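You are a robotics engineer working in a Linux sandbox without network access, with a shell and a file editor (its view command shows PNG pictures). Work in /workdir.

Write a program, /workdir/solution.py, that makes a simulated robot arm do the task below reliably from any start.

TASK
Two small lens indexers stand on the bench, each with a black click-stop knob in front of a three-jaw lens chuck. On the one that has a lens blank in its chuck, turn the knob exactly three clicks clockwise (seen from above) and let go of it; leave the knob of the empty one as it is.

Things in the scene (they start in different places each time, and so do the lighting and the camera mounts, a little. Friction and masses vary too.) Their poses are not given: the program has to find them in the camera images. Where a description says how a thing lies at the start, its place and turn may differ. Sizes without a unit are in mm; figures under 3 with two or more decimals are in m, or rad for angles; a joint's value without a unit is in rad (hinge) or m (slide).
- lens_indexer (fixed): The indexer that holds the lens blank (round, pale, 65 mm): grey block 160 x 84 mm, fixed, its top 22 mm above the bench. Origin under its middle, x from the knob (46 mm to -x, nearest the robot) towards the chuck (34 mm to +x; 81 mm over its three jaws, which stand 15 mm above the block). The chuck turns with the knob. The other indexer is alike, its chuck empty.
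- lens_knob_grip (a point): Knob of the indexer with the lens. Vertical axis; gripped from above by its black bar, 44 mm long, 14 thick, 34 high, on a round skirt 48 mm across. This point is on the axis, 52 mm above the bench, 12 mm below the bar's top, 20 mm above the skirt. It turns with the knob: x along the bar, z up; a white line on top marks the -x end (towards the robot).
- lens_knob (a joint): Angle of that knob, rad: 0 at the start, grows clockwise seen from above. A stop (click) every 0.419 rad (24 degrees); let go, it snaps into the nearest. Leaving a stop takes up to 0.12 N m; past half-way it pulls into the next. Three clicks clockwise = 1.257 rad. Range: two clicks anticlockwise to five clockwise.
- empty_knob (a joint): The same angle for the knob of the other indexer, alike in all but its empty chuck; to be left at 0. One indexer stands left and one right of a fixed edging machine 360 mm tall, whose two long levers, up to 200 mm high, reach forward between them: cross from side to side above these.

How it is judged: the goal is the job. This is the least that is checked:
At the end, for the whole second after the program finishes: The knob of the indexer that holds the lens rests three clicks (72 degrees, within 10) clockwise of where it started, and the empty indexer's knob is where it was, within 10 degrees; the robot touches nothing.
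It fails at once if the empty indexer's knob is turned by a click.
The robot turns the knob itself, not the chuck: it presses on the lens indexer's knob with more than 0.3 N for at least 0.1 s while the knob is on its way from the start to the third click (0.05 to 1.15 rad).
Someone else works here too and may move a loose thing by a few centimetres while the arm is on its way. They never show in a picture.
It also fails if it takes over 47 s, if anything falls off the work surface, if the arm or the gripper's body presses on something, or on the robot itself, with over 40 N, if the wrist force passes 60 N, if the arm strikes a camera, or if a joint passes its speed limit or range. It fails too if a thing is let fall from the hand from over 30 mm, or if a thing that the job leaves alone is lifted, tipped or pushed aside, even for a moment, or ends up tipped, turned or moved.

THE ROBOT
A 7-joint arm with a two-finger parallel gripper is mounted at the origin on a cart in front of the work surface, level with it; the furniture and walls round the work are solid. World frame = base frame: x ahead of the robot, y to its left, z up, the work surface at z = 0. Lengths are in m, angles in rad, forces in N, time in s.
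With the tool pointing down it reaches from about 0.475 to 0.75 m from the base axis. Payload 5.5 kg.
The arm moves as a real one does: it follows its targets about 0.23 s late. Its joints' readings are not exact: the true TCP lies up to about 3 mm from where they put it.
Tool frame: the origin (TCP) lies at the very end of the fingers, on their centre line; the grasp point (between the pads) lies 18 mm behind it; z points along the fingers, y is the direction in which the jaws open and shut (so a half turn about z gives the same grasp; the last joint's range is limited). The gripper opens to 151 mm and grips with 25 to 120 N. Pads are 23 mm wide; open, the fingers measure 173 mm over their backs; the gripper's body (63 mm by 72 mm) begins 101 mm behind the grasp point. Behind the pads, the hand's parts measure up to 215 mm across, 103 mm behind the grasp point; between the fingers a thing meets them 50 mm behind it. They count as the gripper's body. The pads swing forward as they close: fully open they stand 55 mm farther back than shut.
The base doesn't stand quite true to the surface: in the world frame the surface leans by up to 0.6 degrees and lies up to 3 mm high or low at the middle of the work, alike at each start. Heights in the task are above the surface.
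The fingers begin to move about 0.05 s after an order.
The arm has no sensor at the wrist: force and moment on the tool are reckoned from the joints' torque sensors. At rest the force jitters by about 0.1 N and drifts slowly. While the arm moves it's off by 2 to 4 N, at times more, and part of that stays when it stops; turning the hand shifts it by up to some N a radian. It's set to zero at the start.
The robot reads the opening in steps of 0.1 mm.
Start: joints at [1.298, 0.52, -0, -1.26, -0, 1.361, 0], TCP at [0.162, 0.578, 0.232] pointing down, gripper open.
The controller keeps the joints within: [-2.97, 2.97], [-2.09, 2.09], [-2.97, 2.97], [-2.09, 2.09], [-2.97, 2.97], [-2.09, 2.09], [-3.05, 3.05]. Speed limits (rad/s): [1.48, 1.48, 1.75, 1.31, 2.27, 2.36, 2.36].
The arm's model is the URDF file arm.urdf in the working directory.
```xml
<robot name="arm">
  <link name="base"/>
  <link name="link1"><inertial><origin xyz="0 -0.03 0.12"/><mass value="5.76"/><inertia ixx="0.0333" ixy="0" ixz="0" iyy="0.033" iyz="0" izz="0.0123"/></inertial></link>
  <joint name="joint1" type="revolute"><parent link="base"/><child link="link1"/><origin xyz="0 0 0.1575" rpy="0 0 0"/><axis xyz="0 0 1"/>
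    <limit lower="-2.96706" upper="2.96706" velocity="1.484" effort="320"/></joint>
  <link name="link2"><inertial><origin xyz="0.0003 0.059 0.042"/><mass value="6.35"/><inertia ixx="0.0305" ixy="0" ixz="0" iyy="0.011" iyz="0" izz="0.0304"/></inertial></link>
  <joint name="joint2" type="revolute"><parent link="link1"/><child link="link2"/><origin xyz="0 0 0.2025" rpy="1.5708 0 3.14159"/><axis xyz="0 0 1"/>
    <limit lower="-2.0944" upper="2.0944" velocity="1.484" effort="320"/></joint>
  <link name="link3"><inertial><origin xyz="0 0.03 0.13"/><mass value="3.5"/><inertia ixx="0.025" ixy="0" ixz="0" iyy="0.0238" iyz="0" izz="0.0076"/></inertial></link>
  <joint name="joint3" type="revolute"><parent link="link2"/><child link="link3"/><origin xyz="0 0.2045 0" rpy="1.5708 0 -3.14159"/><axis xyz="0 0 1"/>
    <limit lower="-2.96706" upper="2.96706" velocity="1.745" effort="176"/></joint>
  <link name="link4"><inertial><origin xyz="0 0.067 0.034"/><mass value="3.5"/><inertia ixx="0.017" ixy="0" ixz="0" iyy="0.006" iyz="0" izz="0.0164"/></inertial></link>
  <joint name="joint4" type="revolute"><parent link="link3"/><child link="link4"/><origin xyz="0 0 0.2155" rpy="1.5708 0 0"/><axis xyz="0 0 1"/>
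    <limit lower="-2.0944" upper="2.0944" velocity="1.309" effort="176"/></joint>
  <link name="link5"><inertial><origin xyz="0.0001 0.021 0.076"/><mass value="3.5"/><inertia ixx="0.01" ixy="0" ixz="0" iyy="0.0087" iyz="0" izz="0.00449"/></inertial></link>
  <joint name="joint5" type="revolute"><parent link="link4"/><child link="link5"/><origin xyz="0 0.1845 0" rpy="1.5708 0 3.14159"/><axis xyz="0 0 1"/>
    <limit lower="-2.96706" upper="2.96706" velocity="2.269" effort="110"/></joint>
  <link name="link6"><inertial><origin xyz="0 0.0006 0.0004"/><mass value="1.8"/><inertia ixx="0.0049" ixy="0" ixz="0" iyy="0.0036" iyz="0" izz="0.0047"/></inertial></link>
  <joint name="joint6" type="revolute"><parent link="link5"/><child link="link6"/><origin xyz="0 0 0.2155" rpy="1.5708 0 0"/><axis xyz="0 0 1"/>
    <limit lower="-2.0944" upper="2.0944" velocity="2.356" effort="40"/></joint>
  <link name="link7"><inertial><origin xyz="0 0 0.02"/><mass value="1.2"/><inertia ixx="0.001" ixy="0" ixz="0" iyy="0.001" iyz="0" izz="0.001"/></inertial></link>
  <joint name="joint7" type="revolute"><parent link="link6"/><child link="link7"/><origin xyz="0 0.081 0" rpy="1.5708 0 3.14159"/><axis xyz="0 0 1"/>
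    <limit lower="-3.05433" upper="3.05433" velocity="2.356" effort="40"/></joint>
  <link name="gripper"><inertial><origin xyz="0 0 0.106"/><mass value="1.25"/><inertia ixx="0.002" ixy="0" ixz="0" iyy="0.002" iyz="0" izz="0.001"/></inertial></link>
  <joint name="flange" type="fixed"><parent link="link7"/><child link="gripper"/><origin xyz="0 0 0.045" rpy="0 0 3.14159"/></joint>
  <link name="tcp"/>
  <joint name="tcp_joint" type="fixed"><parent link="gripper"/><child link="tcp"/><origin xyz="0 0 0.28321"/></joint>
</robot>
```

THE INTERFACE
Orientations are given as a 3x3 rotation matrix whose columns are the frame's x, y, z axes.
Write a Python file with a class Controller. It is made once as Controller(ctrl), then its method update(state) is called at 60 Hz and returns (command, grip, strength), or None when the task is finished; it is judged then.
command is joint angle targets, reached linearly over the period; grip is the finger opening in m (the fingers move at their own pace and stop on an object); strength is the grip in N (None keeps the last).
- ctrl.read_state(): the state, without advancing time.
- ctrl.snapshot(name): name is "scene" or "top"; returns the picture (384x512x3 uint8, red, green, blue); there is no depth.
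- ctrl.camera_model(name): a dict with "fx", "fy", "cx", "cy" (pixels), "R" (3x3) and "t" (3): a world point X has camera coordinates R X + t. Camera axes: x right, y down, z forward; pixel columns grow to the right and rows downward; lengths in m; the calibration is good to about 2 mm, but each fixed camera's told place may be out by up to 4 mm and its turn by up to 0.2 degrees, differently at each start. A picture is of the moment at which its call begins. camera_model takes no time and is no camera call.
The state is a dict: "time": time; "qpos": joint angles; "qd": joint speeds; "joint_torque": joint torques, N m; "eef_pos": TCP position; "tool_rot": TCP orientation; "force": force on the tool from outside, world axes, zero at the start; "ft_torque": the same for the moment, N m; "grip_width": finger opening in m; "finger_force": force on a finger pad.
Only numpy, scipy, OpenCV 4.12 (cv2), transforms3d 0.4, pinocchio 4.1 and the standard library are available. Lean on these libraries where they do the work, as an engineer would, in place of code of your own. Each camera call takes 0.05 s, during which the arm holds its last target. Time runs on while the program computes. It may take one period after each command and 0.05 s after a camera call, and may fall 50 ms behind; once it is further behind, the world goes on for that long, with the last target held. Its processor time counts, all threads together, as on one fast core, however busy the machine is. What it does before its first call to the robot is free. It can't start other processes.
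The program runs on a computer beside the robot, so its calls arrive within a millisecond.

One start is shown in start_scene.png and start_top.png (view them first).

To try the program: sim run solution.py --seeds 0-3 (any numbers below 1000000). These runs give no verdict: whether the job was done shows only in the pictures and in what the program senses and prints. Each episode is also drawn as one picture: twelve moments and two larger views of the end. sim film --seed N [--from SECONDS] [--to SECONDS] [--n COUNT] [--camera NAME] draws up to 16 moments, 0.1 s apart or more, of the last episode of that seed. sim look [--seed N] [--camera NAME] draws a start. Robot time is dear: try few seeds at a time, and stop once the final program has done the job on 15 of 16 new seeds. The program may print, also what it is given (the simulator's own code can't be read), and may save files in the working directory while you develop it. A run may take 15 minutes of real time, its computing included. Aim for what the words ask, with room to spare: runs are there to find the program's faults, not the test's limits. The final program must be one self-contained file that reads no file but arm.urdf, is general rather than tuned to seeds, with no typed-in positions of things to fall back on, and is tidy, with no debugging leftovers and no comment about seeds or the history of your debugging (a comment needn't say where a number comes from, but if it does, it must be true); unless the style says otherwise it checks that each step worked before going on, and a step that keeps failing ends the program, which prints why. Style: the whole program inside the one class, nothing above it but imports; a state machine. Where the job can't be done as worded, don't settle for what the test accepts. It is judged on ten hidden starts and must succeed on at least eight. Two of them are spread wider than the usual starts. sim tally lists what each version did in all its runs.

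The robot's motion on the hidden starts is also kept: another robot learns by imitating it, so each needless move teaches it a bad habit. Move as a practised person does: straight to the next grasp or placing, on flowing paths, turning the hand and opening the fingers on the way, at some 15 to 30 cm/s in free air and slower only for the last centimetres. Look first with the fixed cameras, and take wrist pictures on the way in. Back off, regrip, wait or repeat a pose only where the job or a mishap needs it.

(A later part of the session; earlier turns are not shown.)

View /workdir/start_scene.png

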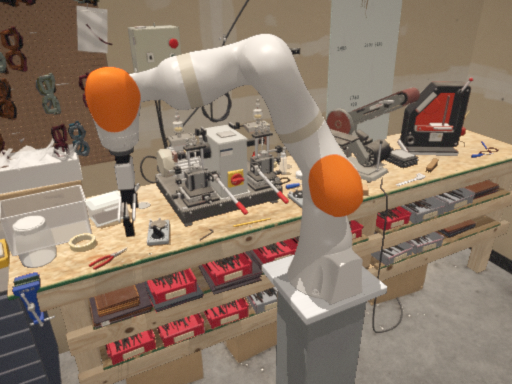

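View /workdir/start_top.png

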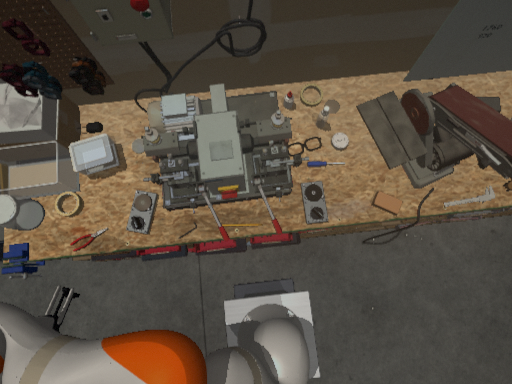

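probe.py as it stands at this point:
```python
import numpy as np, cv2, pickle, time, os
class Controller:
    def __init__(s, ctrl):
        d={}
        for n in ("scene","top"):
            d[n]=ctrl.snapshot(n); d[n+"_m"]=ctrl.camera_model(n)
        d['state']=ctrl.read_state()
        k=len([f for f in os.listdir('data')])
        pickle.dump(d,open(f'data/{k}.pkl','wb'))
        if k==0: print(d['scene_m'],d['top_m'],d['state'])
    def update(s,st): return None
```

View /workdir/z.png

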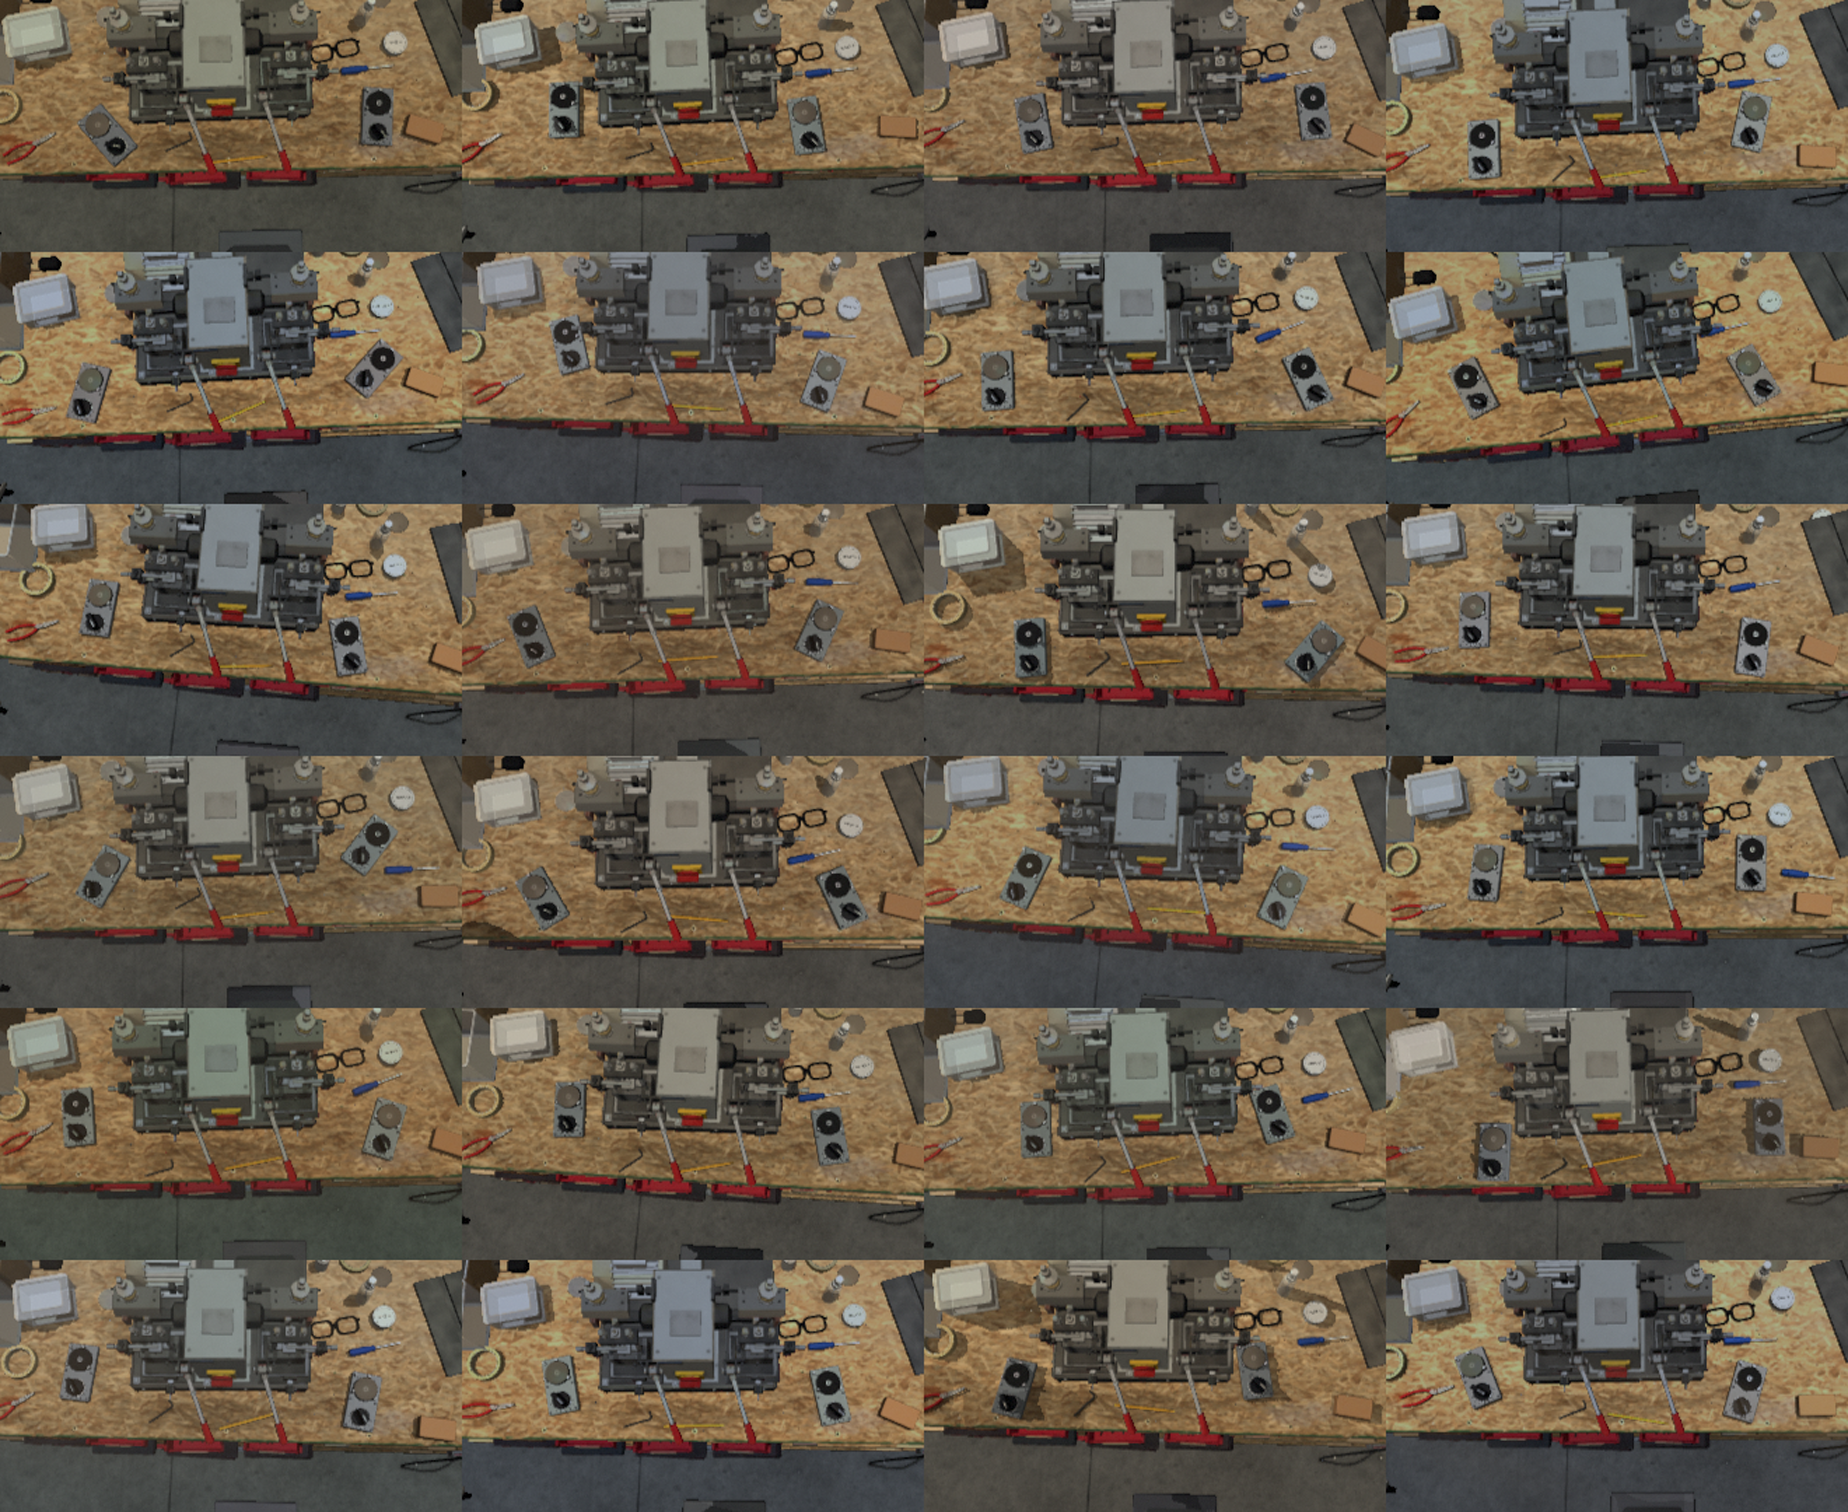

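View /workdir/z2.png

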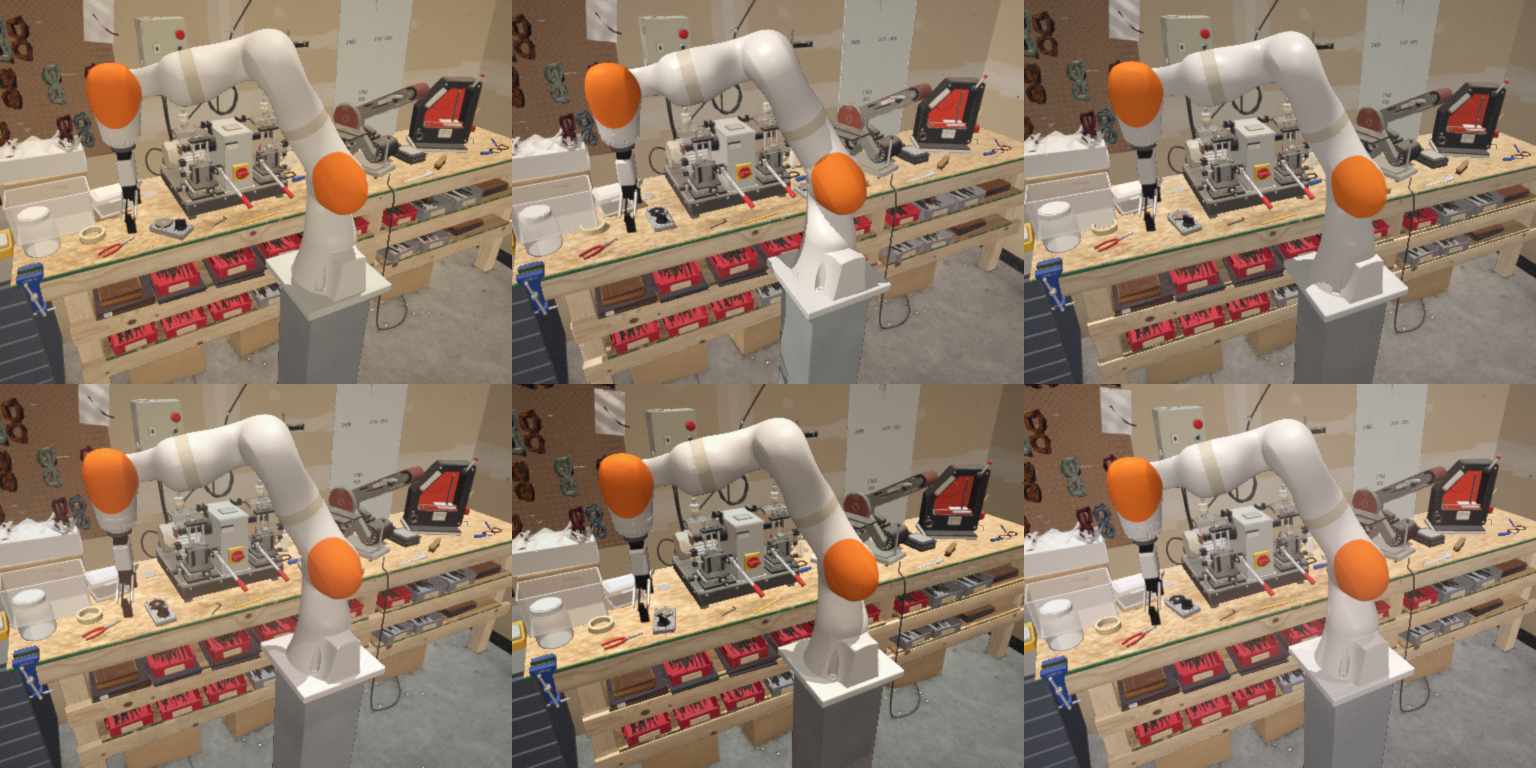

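```bash
cd /workdir; cat > probe.py <<'E'
import numpy as np, cv2, pickle, time, os, hashlib
class Controller:
    def __init__(s, ctrl):
        d={}
        for n in ("scene","top"):
            d[n]=ctrl.snapshot(n); d[n+"_m"]=ctrl.camera_model(n)
        d['top2']=ctrl.snapshot('top')
        k=hashlib.md5(d['top'].tobytes()).hexdigest()[:6]
        pickle.dump(d,open(f'data/{k}.pkl','wb')); print(k)
    def update(s,st): return None
E
sim run probe.py --seeds 1-8 | grep -v peaks;  sim run probe.py --seeds 20-20; sim run probe.py --seeds 23-23
python -c "
import pickle,glob,numpy as np
np.set_printoptions(precision=4,suppress=True)
for f in glob.glob('data/*'):
    d=pickle.load(open(f,'rb'));m=d['top_m'];print(f,m['fx'],m['cx'],m['cy'],-m['R'].T@m['t'],m['R'][2],m['R'][0], np.std(d['top'].astype(float)-d.get('top2',0)))
"
```

```text
seed 1: ran (1.45 s)
  printed:
    f67810
seed 2: ran (1.45 s)
  printed:
    879023
seed 3: ran (1.45 s)
  printed:
    95e7b3
seed 4: ran (1.45 s)
  printed:
    32042f
seed 5: ran (1.45 s)
  printed:
    64a179
seed 6: ran (1.45 s)
  printed:
    a7b6f0
seed 7: ran (1.45 s)
  printed:
    a8da3d
seed 8: ran (1.45 s)
  printed:
    11a6ca
8 run
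seed 20: ran (1.45 s)
  peaks (forces smoothed over 0.04 s; joint_speed as a share of its limit): {'wrist_N': 0.02, 'joint_speed': 0.0}
  printed:
    9f18dc
1 run
seed 23: ran (1.45 s)
  peaks (forces smoothed over 0.04 s; joint_speed as a share of its limit): {'wrist_N': 0.02, 'joint_speed': 0.0}
  printed:
    374ed5
1 run
data/a7b6f0.pkl 351.34980760956483 257.65482162747685 193.12976541807396 [ 0.2844 -0.0263  1.3785] [ 0.1755  0.0114 -0.9844] [ 0.0227 -0.9997 -0.0076] 1.7109427539369084
data/9f18dc.pkl 351.34980760956483 257.65482162747685 193.12976541807396 [ 0.3057 -0.0004  1.374 ] [ 0.1664 -0.0159 -0.9859] [-0.0201 -0.9997  0.0128] 1.636432276330735
data/64a179.pkl 351.34980760956483 257.65482162747685 193.12976541807396 [ 0.2758 -0.0071  1.3792] [ 0.1915  0.0016 -0.9815] [-0.0367 -0.9993 -0.0087] 1.7933118474650132
data/0.pkl 351.34980760956483 257.65482162747685 193.12976541807396 [0.2978 0.0054 1.3551] [ 0.1849  0.0039 -0.9827] [ 0.004  -1.     -0.0032] 33.75750285083287
data/374ed5.pkl 351.34980760956483 257.65482162747685 193.12976541807396 [ 0.2829 -0.0051  1.3788] [ 0.1795 -0.0145 -0.9837] [ 0.0225 -0.9996  0.0188] 1.708157111538536
data/32042f.pkl 351.34980760956483 257.65482162747685 193.12976541807396 [ 0.3017 -0.0075  1.3496] [ 0.1866 -0.0036 -0.9824] [-0.0311 -0.9995 -0.0022] 1.7821754294043386
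data/f67810.pkl 351.34980760956483 257.65482162747685 193.12976541807396 [ 0.3    -0.006   1.3521] [ 0.1606 -0.0023 -0.987 ] [-0.0191 -0.9998 -0.0007] 1.7377718457936326
data/11a6ca.pkl 351.34980760956483 257.65482162747685 193.12976541807396 [0.2746 0.0003 1.3692] [ 0.195  -0.0087 -0.9808] [-0.1005 -0.9949 -0.0111] 1.7730866449353817
data/a8da3d.pkl 351.34980760956483 257.65482162747685 193.12976541807396 [0.3018 0.004  1.3484] [ 0.1667 -0.0216 -0.9858] [-0.0162 -0.9997  0.0191] 1.7827337989715046
data/95e7b3.pkl 351.34980760956483 257.65482162747685 193.12976541807396 [ 0.3002 -0.0133  1.3741] [ 0.1677  0.0095 -0.9858] [-0.0125 -0.9999 -0.0117] 1.717169433386072
data/879023.pkl 351.34980760956483 257.65482162747685 193.12976541807396 [ 0.2847 -0.0127  1.3789] [ 0.1792  0.0079 -0.9838] [-0.0287 -0.9995 -0.0132] 1.7649847223365094
```

```bash
cd /workdir; cd data; for p in 1:f67810 2:879023 3:95e7b3 4:32042f 5:64a179 6:a7b6f0 7:a8da3d 8:11a6ca 20:9f18dc 23:374ed5; do mv ${p#*:}.pkl ${p%:*}.pkl; done; cd ..
cat > rect.py <<'E'
import pickle,numpy as np,cv2
def rect(im,m,z,x0,x1,y0,y1,res):
    X,Y=np.meshgrid(np.arange(x1,x0,-res),np.arange(y1,y0,-res),indexing='ij')
    P=np.stack([X,Y,np.full_like(X,z)],-1)@m['R'].T+m['t']
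    return cv2.remap(im,(m['fx']*P[...,0]/P[...,2]+m['cx']).astype('f'),(m['fy']*P[...,1]/P[...,2]+m['cy']).astype('f'),cv2.INTER_CUBIC)
if __name__=='__main__':
    o=[]
    for s in (1,2,4,8,20,23):
        d=pickle.load(open(f'data/{s}.pkl','rb'))
        r=rect(d['top'],d['top_m'],.022,.3,.8,-.45,.65,.0012)
        for x in np.arange(.3,.8,.1): cv2.line(r,(0,int((.8-x)/.0012)),(20,int((.8-x)/.0012)),(0,255,0))
        for y in np.arange(-.4,.65,.1): cv2.line(r,(int((.65-y)/.0012),0),(int((.65-y)/.0012),20),(0,255,0))
        o.append(r)
    cv2.imwrite('z.png',np.vstack([np.hstack(o[i:i+2]) for i in (0,2,4)])[...,::-1])
E
python rect.py
```

View /workdir/z.png

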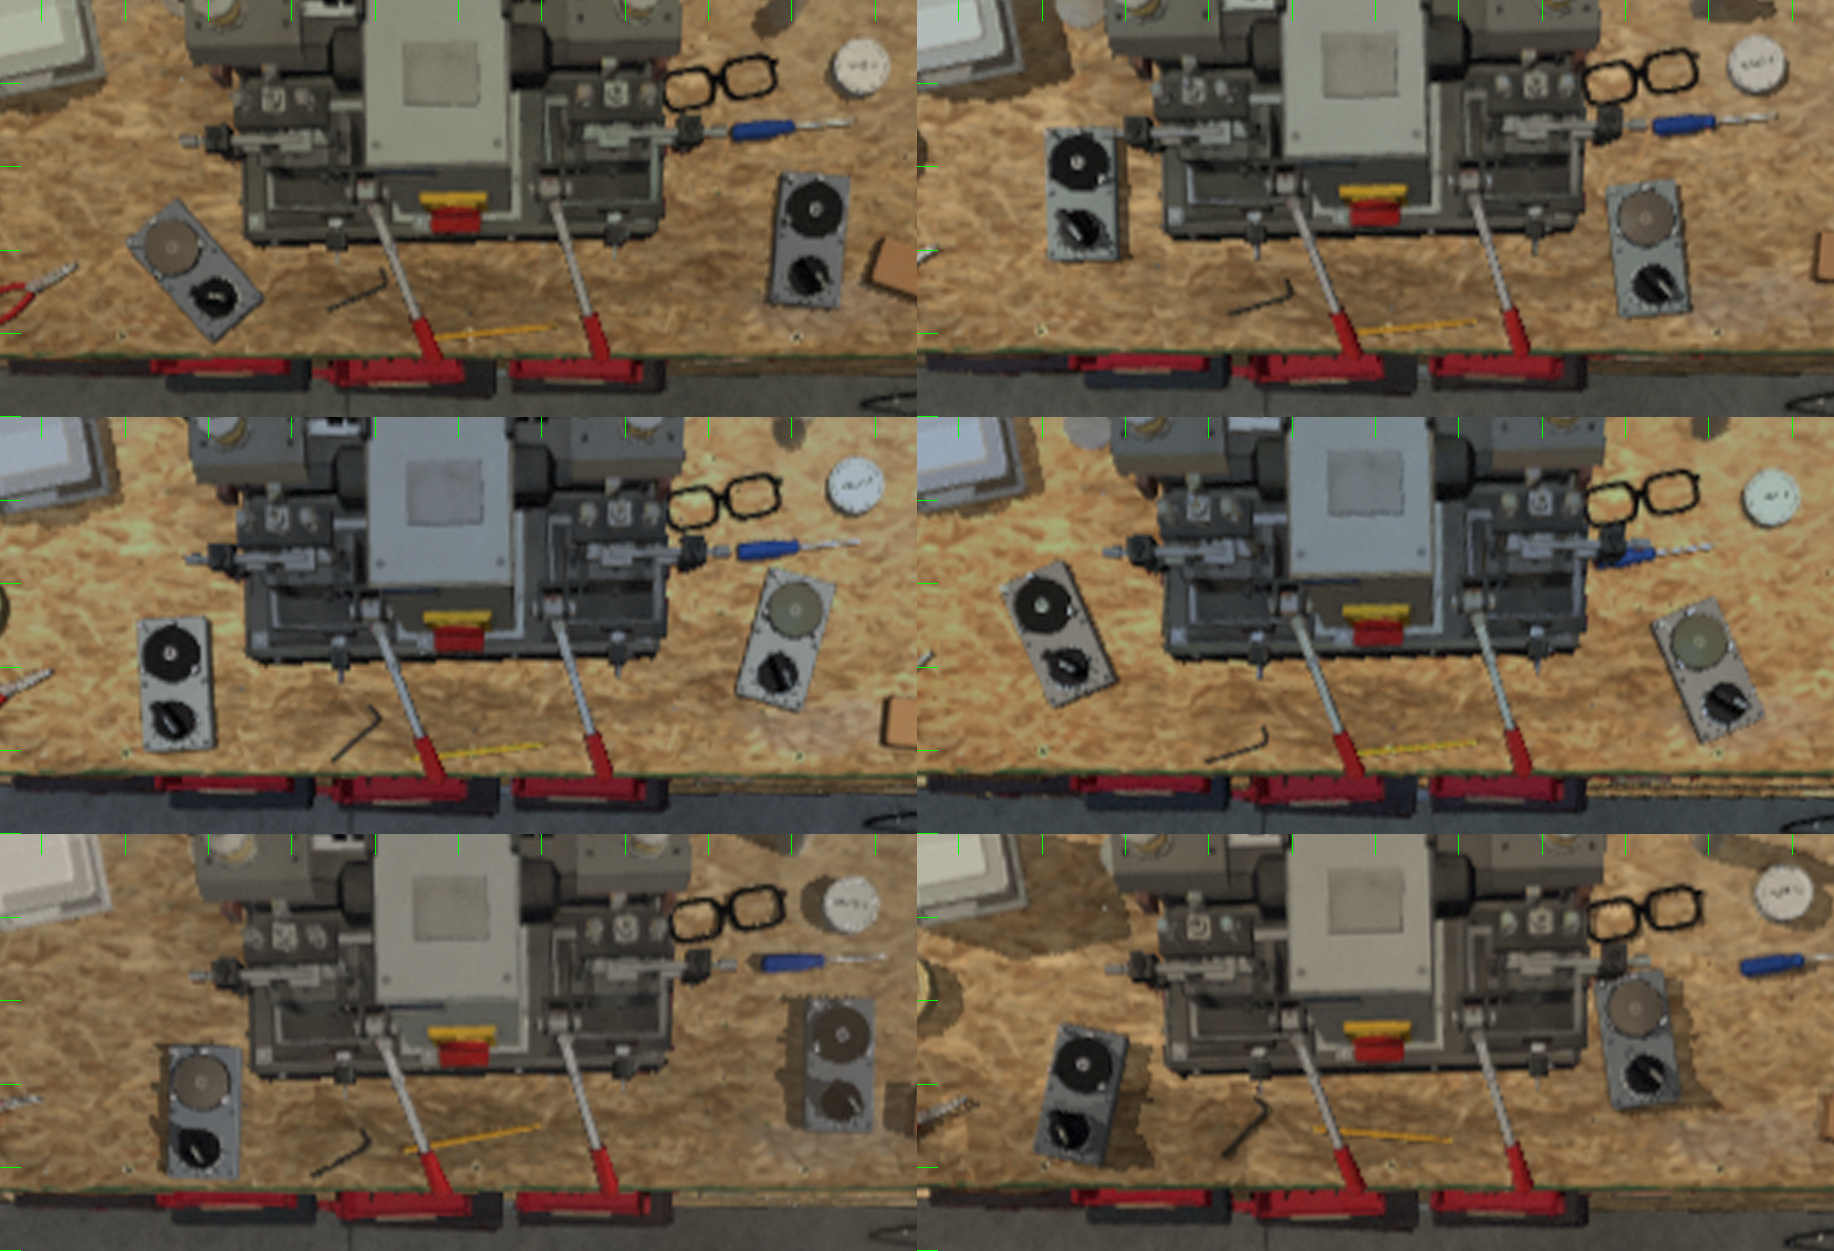

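```bash
cd /workdir; cat > det.py <<'E'
import pickle,numpy as np,cv2,time
from rect import rect
from scipy.spatial.transform import Rotation as Ro
RES=.004
def load(s):
    import os
    if os.path.exists(f'data/{s}.pkl'):
        d=pickle.load(open(f'data/{s}.pkl','rb')); return d['top'],d['top_m']
    # look picture: camera recovered from the bench texture of a recorded start
    im=cv2.imread(f'looks/top_{s}.png')[...,::-1].copy()
    ref,m=load(4); sift=cv2.SIFT_create()
    mask=np.zeros(ref.shape[:2],np.uint8); mask[90:235]=1; mask[60:260,135:310]=0
    k1,d1=sift.detectAndCompute(cv2.cvtColor(ref,cv2.COLOR_RGB2GRAY),mask); k2,d2=sift.detectAndCompute(cv2.cvtColor(im,cv2.COLOR_RGB2GRAY),None)
    K=np.array([[m['fx'],0,m['cx']],[0,m['fy'],m['cy']],[0,0,1]])
    g=[a for a,b in cv2.BFMatcher().knnMatch(d1,d2,2) if a.distance<.8*b.distance]
    p1=np.array([k1[a.queryIdx].pt+(1,) for a in g]);p2=np.array([k2[a.trainIdx].pt for a in g])
    C=-m['R'].T@m['t'];r=p1@np.linalg.inv(K).T@m['R'];P=C-r*(C[2]/r[:,2:])
    ok,rv,tv,inl=cv2.solvePnPRansac(P,p2,K,None,cv2.Rodrigues(m['R'])[0],m['t'].reshape(3,1).copy(),True,500,1.0)
    return im,dict(m,R=cv2.Rodrigues(rv)[0],t=tv.ravel())
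def templates():
    g=np.arange(-26,27)*RES; X,Y=np.meshgrid(-g,-g,indexing='ij'); out=[]
    for a in np.radians(np.arange(-72,73,6)):
        u=X*np.cos(a)+Y*np.sin(a); v=-X*np.sin(a)+Y*np.cos(a)
        rk=np.hypot(u+.046,v); rc=np.hypot(u-.034,v); e=np.maximum(abs(u)-.08,abs(v)-.042)
        out.append((a,[(k/k.sum()).astype('f') for k in (rk<.021,(e<-.002)&(rk>.028)&(rc>.037),(e>.004)&(e<.016))]))
    return out
T=templates()
def coarse(im,m):
    r=rect(im,m,.025,.2,.9,-.7,.8,RES).astype('f')+1
    L=np.log(r.mean(2)); W=np.clip(((r[...,0]-r[...,2])/r.sum(2)),0,.2)/.2
    S=[]
    for a,(k,b,o) in T:
        f=lambda I,k:cv2.filter2D(I,-1,k)
        Wb=f(W,b)
        S.append(np.clip(f(L,b)-f(L,k),0,.7)*np.clip(f(W,o)-Wb,0,1))
    S=np.array(S); B=S.max(0); res=[]
    for n in range(3):
        i,j=np.unravel_index(B.argmax(),B.shape); res.append((.9-i*RES,.8-j*RES,T[S[:,i,j].argmax()][0],B[i,j]))
        cv2.circle(B,(int(j),int(i)),30,0,-1)
    return res
if __name__=='__main__':
    o=[]
    for s in range(0,25):
        im,m=load(s);t=time.time();c=coarse(im,m);print(s,np.round(c,3).tolist(),round(time.time()-t,2))
        for x,y,a,_ in c[:2]:
            kx,ky=x-.046*np.cos(a),y-.046*np.sin(a)
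            r=rect(im,m,.064,kx-.06,kx+.06,ky-.06,ky+.06,.0006)[:200,:200]
            r=cv2.warpAffine(r,cv2.getRotationMatrix2D((100,100),-np.degrees(a),1),(200,200))
            o.append((255*(r/255)**.7).astype('uint8'))
    cv2.imwrite('z.png',np.vstack([np.hstack(o[i:i+10]) for i in range(0,50,10)])[...,::-1])
E
python det.py
```

View /workdir/z.png

```text
0 [[0.528, -0.316, -0.628, 0.598], [0.6, 0.452, -0.105, 0.598], [0.892, 0.636, 1.257, 0.123]] 0.29
1 [[0.476, 0.416, 0.733, 0.671], [0.512, -0.32, -0.105, 0.617], [0.9, 0.648, 1.257, 0.139]] 0.28
2 [[0.5, -0.224, 0.105, 0.637], [0.568, 0.452, 0.0, 0.617], [0.3, 0.744, 0.105, 0.129]] 0.28
3 [[0.52, 0.428, 0.209, 0.614], [0.54, -0.348, 0.105, 0.559], [0.9, 0.64, 1.257, 0.137]] 0.28
4 [[0.48, 0.44, 0.105, 0.623], [0.532, -0.292, -0.314, 0.575], [0.816, -0.604, 1.257, 0.133]] 0.28
5 [[0.492, 0.484, -0.209, 0.618], [0.532, -0.316, -0.733, 0.598], [0.64, -0.108, 0.0, 0.151]] 0.28
6 [[0.5, -0.284, -0.314, 0.571], [0.588, 0.432, 0.314, 0.537], [0.296, 0.744, 0.105, 0.131]] 0.29
7 [[0.5, 0.488, 0.105, 0.623], [0.496, -0.352, 0.419, 0.607], [0.756, 0.572, 0.209, 0.158]] 0.28
8 [[0.54, 0.48, 0.419, 0.581], [0.496, -0.3, 0.419, 0.542], [0.756, 0.572, 0.209, 0.159]] 0.28
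9 [[0.476, -0.228, 0.209, 0.628], [0.528, 0.476, 0.0, 0.626], [0.632, -0.108, 0.105, 0.163]] 0.29
10 [[0.5, 0.516, 0.419, 0.597], [0.496, -0.288, -0.524, 0.592], [0.632, -0.116, -0.105, 0.096]] 0.29
11 [[0.476, 0.432, 0.105, 0.634], [0.472, -0.34, -0.733, 0.578], [0.768, 0.376, 0.419, 0.131]] 0.29
12 [[0.528, 0.484, 0.105, 0.62], [0.468, -0.296, -0.105, 0.593], [0.636, -0.1, 0.0, 0.152]] 0.29
13 [[0.516, 0.448, -0.524, 0.603], [0.584, -0.288, -0.733, 0.557], [0.876, -0.68, -0.628, 0.127]] 0.28
14 [[0.48, -0.32, 0.419, 0.58], [0.484, 0.452, 0.524, 0.542], [0.876, -0.684, -0.419, 0.13]] 0.29
15 [[0.476, -0.26, -0.419, 0.633], [0.492, 0.448, -0.314, 0.603], [0.756, 0.572, 0.209, 0.119]] 0.29
16 [[0.528, 0.46, -0.105, 0.642], [0.548, -0.28, -0.105, 0.605], [0.636, -0.108, 0.0, 0.16]] 0.29
17 [[0.556, 0.504, 0.105, 0.573], [0.504, -0.332, -0.314, 0.553], [0.632, -0.108, 0.0, 0.117]] 0.29
18 [[0.552, 0.452, 0.105, 0.616], [0.516, -0.288, 0.209, 0.599], [0.9, 0.644, 1.257, 0.146]] 0.28
19 [[0.568, -0.244, 0.314, 0.561], [0.544, 0.428, 0.0, 0.538], [0.828, -0.692, -0.524, 0.179]] 0.29
20 [[0.468, 0.404, 0.0, 0.59], [0.524, -0.356, 0.0, 0.461], [0.9, 0.64, 1.257, 0.144]] 0.29
21 [[0.484, -0.292, -0.209, 0.589], [0.552, 0.5, -0.105, 0.574], [0.756, 0.568, 0.209, 0.122]] 0.3
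22 [[0.524, 0.464, 0.209, 0.652], [0.5, -0.292, 0.209, 0.617], [0.752, 0.568, 0.209, 0.149]] 0.29
23 [[0.488, 0.452, -0.209, 0.653], [0.552, -0.216, 0.105, 0.558], [0.896, 0.632, 1.257, 0.144]] 0.29
24 [[0.52, 0.48, 0.419, 0.611], [0.48, -0.252, -0.314, 0.588], [0.632, -0.108, 0.105, 0.152]] 0.29
```

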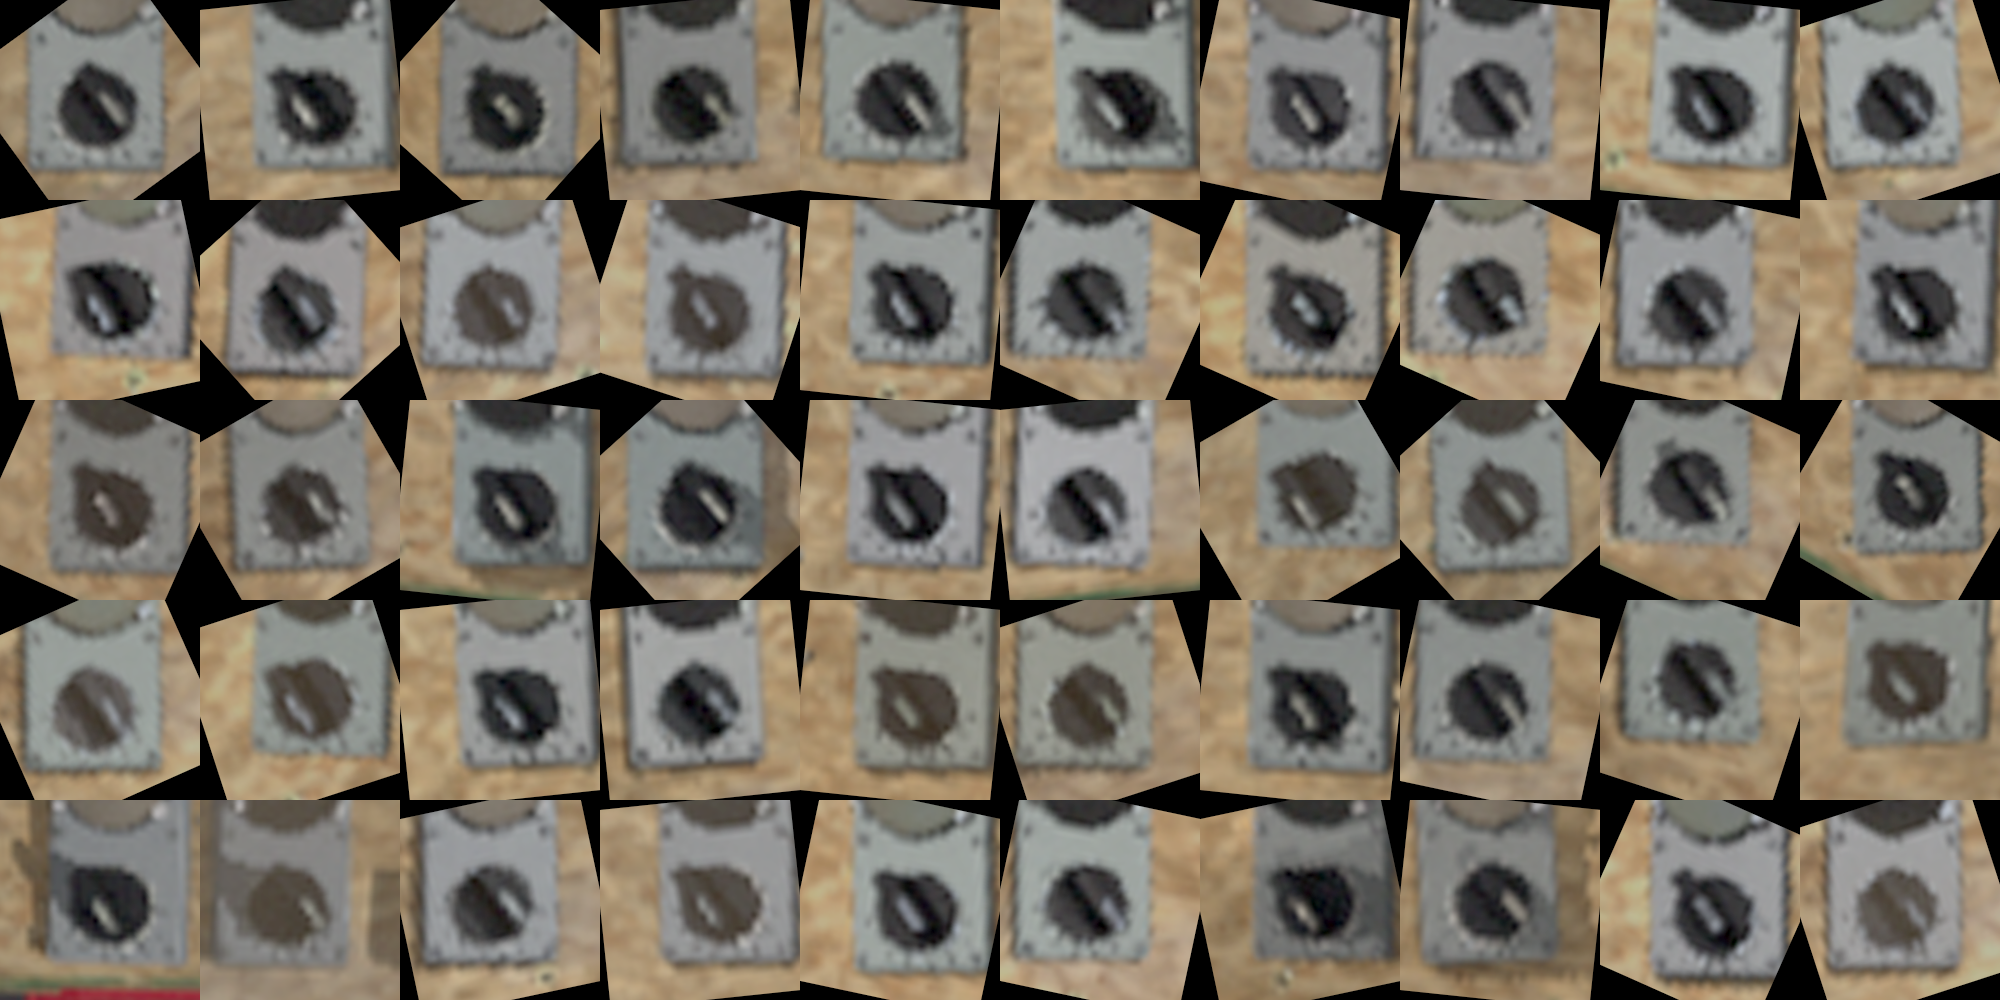

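```bash
cd /workdir; cat > fit.py <<'E'
from det import *
from scipy.optimize import least_squares
def fit(im,m,x,y,a,show=None,G=dict(rc=.034,zc=.031,l0=.002,l1=.021,soft=.0013)):
    C=-m['R'].T@m['t']
    vv,uu=np.mgrid[:384,:512]
    ray=np.stack([(uu-m['cx'])/m['fx'],(vv-m['cy'])/m['fy'],np.ones(uu.shape)],-1)@m['R']
    s=(ray[...,0]+1j*ray[...,1])/ray[...,2]; c=C[0]+1j*C[1]
    w=(c+s*(.022-C[2])-(x+1j*y))*np.exp(-1j*a)
    sel=(abs(w.real)<.094)&(abs(w.imag)<.056); s=s[sel]; I=im[sel].astype(float)
    def layers(p):
        k=p[0]+1j*p[1]
        at=lambda z,ang:(c+s*(z-C[2])-k)*np.exp(-1j*ang)
        box=lambda w,x0,x1,h:np.maximum(np.maximum(x0-w.real,w.real-x1),abs(w.imag)-h)
        blk=lambda z:box(at(z,p[2]),-.034,.126,.042)
        bar=lambda z:box(at(z,p[3]),-.022,.022,.007)
        ch=lambda z:abs(at(z,p[2])-.08)
        D=[np.minimum(blk(0),blk(.011)),blk(.022),ch(.022)-G['rc'],ch(G['zc'])-G['rc'],ch(G['zc'])-.006,np.minimum(abs(at(.022,0)),abs(at(.032,0)))-.024,
           np.min([bar(z) for z in (.032,.043,.054)],0),bar(.064)]
        A=[1/(1+np.exp(np.clip(d/G['soft'],-30,30))) for d in D]
        w=at(.064,p[3]);A.append(.7*np.exp(-.5*(w.imag/.0022)**2)/(1+np.exp(np.clip(np.maximum(-G['l1']-w.real,w.real+G['l0'])/G['soft'],-30,30))))
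        rest=np.ones(len(s));M=[]
        for al in A[::-1]: M.append(rest*al); rest=rest*(1-al)
        return np.array([rest]+M[::-1]).T
    def res(p,full=False):
        M=layers(p); col=np.linalg.solve(M.T@M+1e-3*np.eye(M.shape[1]),M.T@I)
        return (M@col,col) if full else (M@col-I).ravel()
    p=np.array([x-.046*np.cos(a),y-.046*np.sin(a),a,a])
    r=least_squares(res,p,x_scale=[.001,.001,.02,.1],loss='soft_l1',f_scale=8,max_nfev=6)
    p=r.x
    cs=np.radians(np.arange(-96,97,12));e=[np.sum(res([*p[:3],p[2]+b])**2) for b in cs]
    p[3]=p[2]+cs[np.argmin(e)]
    r=least_squares(res,p,x_scale=[.001,.001,.02,.1],loss='soft_l1',f_scale=8,max_nfev=12)
    R,col=res(r.x,True)
    if show is not None:
        j=im.copy();j[sel]=np.clip(R,0,255);ys,xs=np.nonzero(sel);cy,cx=int(ys.mean()),int(xs.mean())
        show.append(cv2.resize(np.vstack([q[cy-26:cy+26,cx-22:cx+22] for q in (im,j)]),None,fx=5,fy=5,interpolation=cv2.INTER_NEAREST))
    return r.x,col.mean(1),r.cost/len(s)
if __name__=='__main__':
    o=[];B=[]
    for s in range(25):
        im,m=load(s)
        for x,y,a,_ in coarse(im,m)[:2]:
            t=time.time();p,col,c=fit(im,m,x,y,a,o);B.append(np.degrees(p[3]-p[2]))
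            print(s,p[:2].round(4),np.degrees([p[2],p[3]-p[2]]).round(1),col.round(),'lens %.2f'%((col[4]-col[6])/(col[2]-col[6])),round(c),round(time.time()-t,2))
    print(np.mean(B),np.std(B))
    cv2.imwrite('z.png',np.vstack([np.hstack(o[i:i+8]) for i in (0,8,40)])[...,::-1])
E
python fit.py
```

View /workdir/z.png

```text
0 [ 0.4926 -0.2925] [-35.9  36.3] [105.  61. 114.  42.  77. 102.  30.  10.  29. 140.] lens 0.56 92 0.03
0 [0.5551 0.4604] [-5.8 36.5] [106.  37. 116. 107.  29. 145.  28.   3.  36. 176.] lens 0.01 141 0.03
1 [0.4423 0.3895] [41.3 38.1] [103.  49.  99.  34.  76. 103.  21.   3.  30. 135.] lens 0.71 81 0.03
1 [ 0.4679 -0.3186] [-5.2 41.2] [104.   9. 101.  76.  26. 124.  26.   5.  28. 132.] lens 0.01 98 0.03
2 [ 0.4575 -0.2326] [ 6.8 34.8] [105.  61. 110.  51.  79. 109.  29.   7.  28. 176.] lens 0.61 160 0.03
2 [0.5229 0.4528] [ 0.9 35.2] [110.  25. 118.  69.  25. 155.  26.   3.  54. 168.] lens -0.01 261 0.04
3 [0.4752 0.4227] [11.7 37.1] [109.  31. 112.  37.  79. 103.  41.   3.  40. 156.] lens 0.53 102 0.03
3 [ 0.4974 -0.356 ] [ 4.3 37.6] [111.  35. 113. 108.  28. 145.  45.   6.  46. 147.] lens -0.24 103 0.03
4 [0.4349 0.4391] [ 3.1 34.6] [122.  32. 135.  83.  27. 150.  30.   3.  35. 140.] lens -0.03 125 0.03
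4 [ 0.4909 -0.2813] [-15.7  40. ] [120.  33. 137.  37.  85. 119.  38.   7.  35. 124.] lens 0.47 138 0.04
5 [0.4496 0.4998] [-14.8  36.8] [125.  50. 118.  30.  85. 116.  33.   4.  40. 154.] lens 0.62 97 0.03
5 [ 0.4989 -0.2852] [-44.   38.8] [124.  19. 120.  90.  28. 164.  42.   4.  38. 129.] lens -0.18 134 0.03
6 [ 0.4572 -0.2707] [-20.   39.1] [116.  25. 130.  50.  89. 131.  48.  28.  49. 131.] lens 0.50 101 0.03
6 [0.5445 0.4222] [16.3 37.4] [120.  47. 125.  80.  45. 148.  42.  25.  49. 128.] lens 0.04 153 0.03
7 [0.4565 0.4885] [ 4.  35.7] [118.  33. 121.  34.  81. 104.  33.   2.  39. 155.] lens 0.54 104 0.03
7 [ 0.4534 -0.3737] [22.5 36.1] [116.  24. 124.  99.  26. 127.  37.   3.  38. 148.] lens -0.13 105 0.03
8 [0.499  0.4655] [23.5 37.7] [124.  28. 120.  75.  29. 162.  37.  -2.  39. 146.] lens -0.08 121 0.03
8 [ 0.4562 -0.3184] [23.2 34.9] [122.  39. 122.  44.  83. 115.  37.   4.  39. 166.] lens 0.55 110 0.03
9 [ 0.4295 -0.2381] [12.  35.6] [113.   2. 123. 119.  29. 171.  37.  -2.  40. 128.] lens -0.10 122 0.03
9 [0.4842 0.4798] [-2.2 35.9] [115.  36. 115.  32.  84. 118.  31.   3.  39. 185.] lens 0.63 112 0.03
10 [0.4599 0.502 ] [22.6 35.9] [109.  63.  98.  71.  38. 117.  38.  23.  38. 121.] lens 0.00 72 0.03
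10 [ 0.4563 -0.2699] [-27.5  45.6] [101.  17. 104.  25.  78. 109.  43.  19.  38. 146.] lens 0.58 113 0.03
11 [0.4303 0.4282] [ 6.3 36.7] [ 99.  25. 104.  54.  27. 150.  26.   4.  29. 153.] lens 0.02 203 0.03
11 [ 0.4393 -0.3148] [-41.5  33.9] [ 97.  52. 101.  25.  79. 113.  26.  10.  26. 164.] lens 0.70 182 0.04
12 [0.4838 0.4861] [ 3.6 35.3] [114.  46. 126.  37.  85. 121.  33.   3.  34. 133.] lens 0.56 121 0.04
12 [ 0.4216 -0.2904] [-8.1 36. ] [114.  10. 139. 120.  25. 182.  47.   1.  44. 178.] lens -0.24 122 0.03
13 [0.4788 0.4733] [-29.8  35. ] [103.  56. 109.  40.  79. 101.  40.  26.  42. 145.] lens 0.57 91 0.03
13 [ 0.5514 -0.2607] [-39.   37.7] [108.  29. 113.  91.  39. 125.  46.  25.  43. 135.] lens -0.09 103 0.03
14 [ 0.4423 -0.3421] [24.3 38.5] [108.  36. 105. 111.  28. 130.  40.   6.  47. 163.] lens -0.19 156 0.04
14 [0.4508 0.4341] [30.1 22.9] [103.  98.  99.  56.  80.  88.  39.  33.  35.  15.] lens 0.68 193 0.04
15 [ 0.4345 -0.2423] [-23.6  36.5] [116.   9. 124.  38.  88. 131.  56.  23.  59. 136.] lens 0.47 108 0.03
15 [0.4517 0.468 ] [-20.3  35.9] [122.  57. 115.  87.  43. 162.  45.  31.  50. 134.] lens -0.03 107 0.03
16 [0.4826 0.4663] [-3.4 37.4] [120.  38. 122.  40.  84. 107.  28.   5.  37. 144.] lens 0.59 110 0.04
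16 [ 0.5053 -0.2812] [-3.  39.2] [117.  -2. 129. 115.  29. 161.  36.   2.  40. 133.] lens -0.07 137 0.03
17 [0.5095 0.5024] [ 4.8 36. ] [113.  44. 111.  59.  41. 133.  38.  26.  47.  94.] lens 0.03 114 0.03
17 [ 0.4605 -0.3183] [-18.7  37.4] [107.  38. 114.  33.  82. 109.  42.  24.  42. 127.] lens 0.55 95 0.03
18 [0.5082 0.4521] [ 4.4 35.4] [113.  33. 106.  40.  77. 101.  24.   6.  30. 132.] lens 0.65 112 0.03
18 [ 0.473  -0.2972] [11.1 38.7] [109.  43. 107. 101.  27. 132.  32.   8.  32. 139.] lens -0.07 102 0.03
19 [ 0.5289 -0.2575] [ 18.5 100.4] [106.  12. 111. 136.  29. 136.  31.  35.  35.  82.] lens -0.02 194 0.04
19 [0.5027 0.4346] [-2.8 24.9] [104.  57. 105.  60.  82. 107.  33.  44.  49.  34.] lens 0.68 158 0.04
20 [0.4226 0.4104] [-1.5 43.4] [ 88. 107.  93.  56.  74. 104.  21.  16.  21. 143.] lens 0.73 191 0.04
20 [ 0.479  -0.3554] [-0.4 42.8] [ 99.  41.  92.  67.  51. 108.  43.  40.  44. 126.] lens 0.17 149 0.04
21 [ 0.4415 -0.2842] [-11.4  42.7] [114. -10. 123.  25.  86. 120.  34.  11.  46. 173.] lens 0.59 130 0.04
21 [0.5082 0.5076] [-5.9 38.8] [122.  61. 118.  85.  48. 130.  50.  33.  54. 110.] lens -0.03 105 0.04
22 [0.4787 0.4554] [12.5 35.6] [123.  30. 130.  41.  83. 114.  30.   0.  42. 140.] lens 0.53 106 0.04
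22 [ 0.4555 -0.302 ] [12.1 37.4] [122.  35. 130. 110.  27. 163.  37.   3.  41. 146.] lens -0.11 119 0.03
23 [0.4434 0.4643] [-12.2  33.9] [ 98.  31.  81.  66.  25. 134.  19.   5.  23. 123.] lens 0.10 212 0.04
23 [ 0.5101 -0.2238] [ 9.4 34.6] [ 84.  73.  90.  36.  76. 104.  29.  10.  28. 142.] lens 0.77 209 0.03
24 [0.4785 0.4633] [24.  35.3] [128.  29. 124.  23.  86. 113.  29.   5.  40. 121.] lens 0.60 121 0.03
24 [ 0.4358 -0.2401] [-17.2  37.8] [124.   5. 127. 124.  31. 176.  55.  39.  55. 119.] lens -0.33 127 0.04
38.017244544208914 9.602145935008153
```

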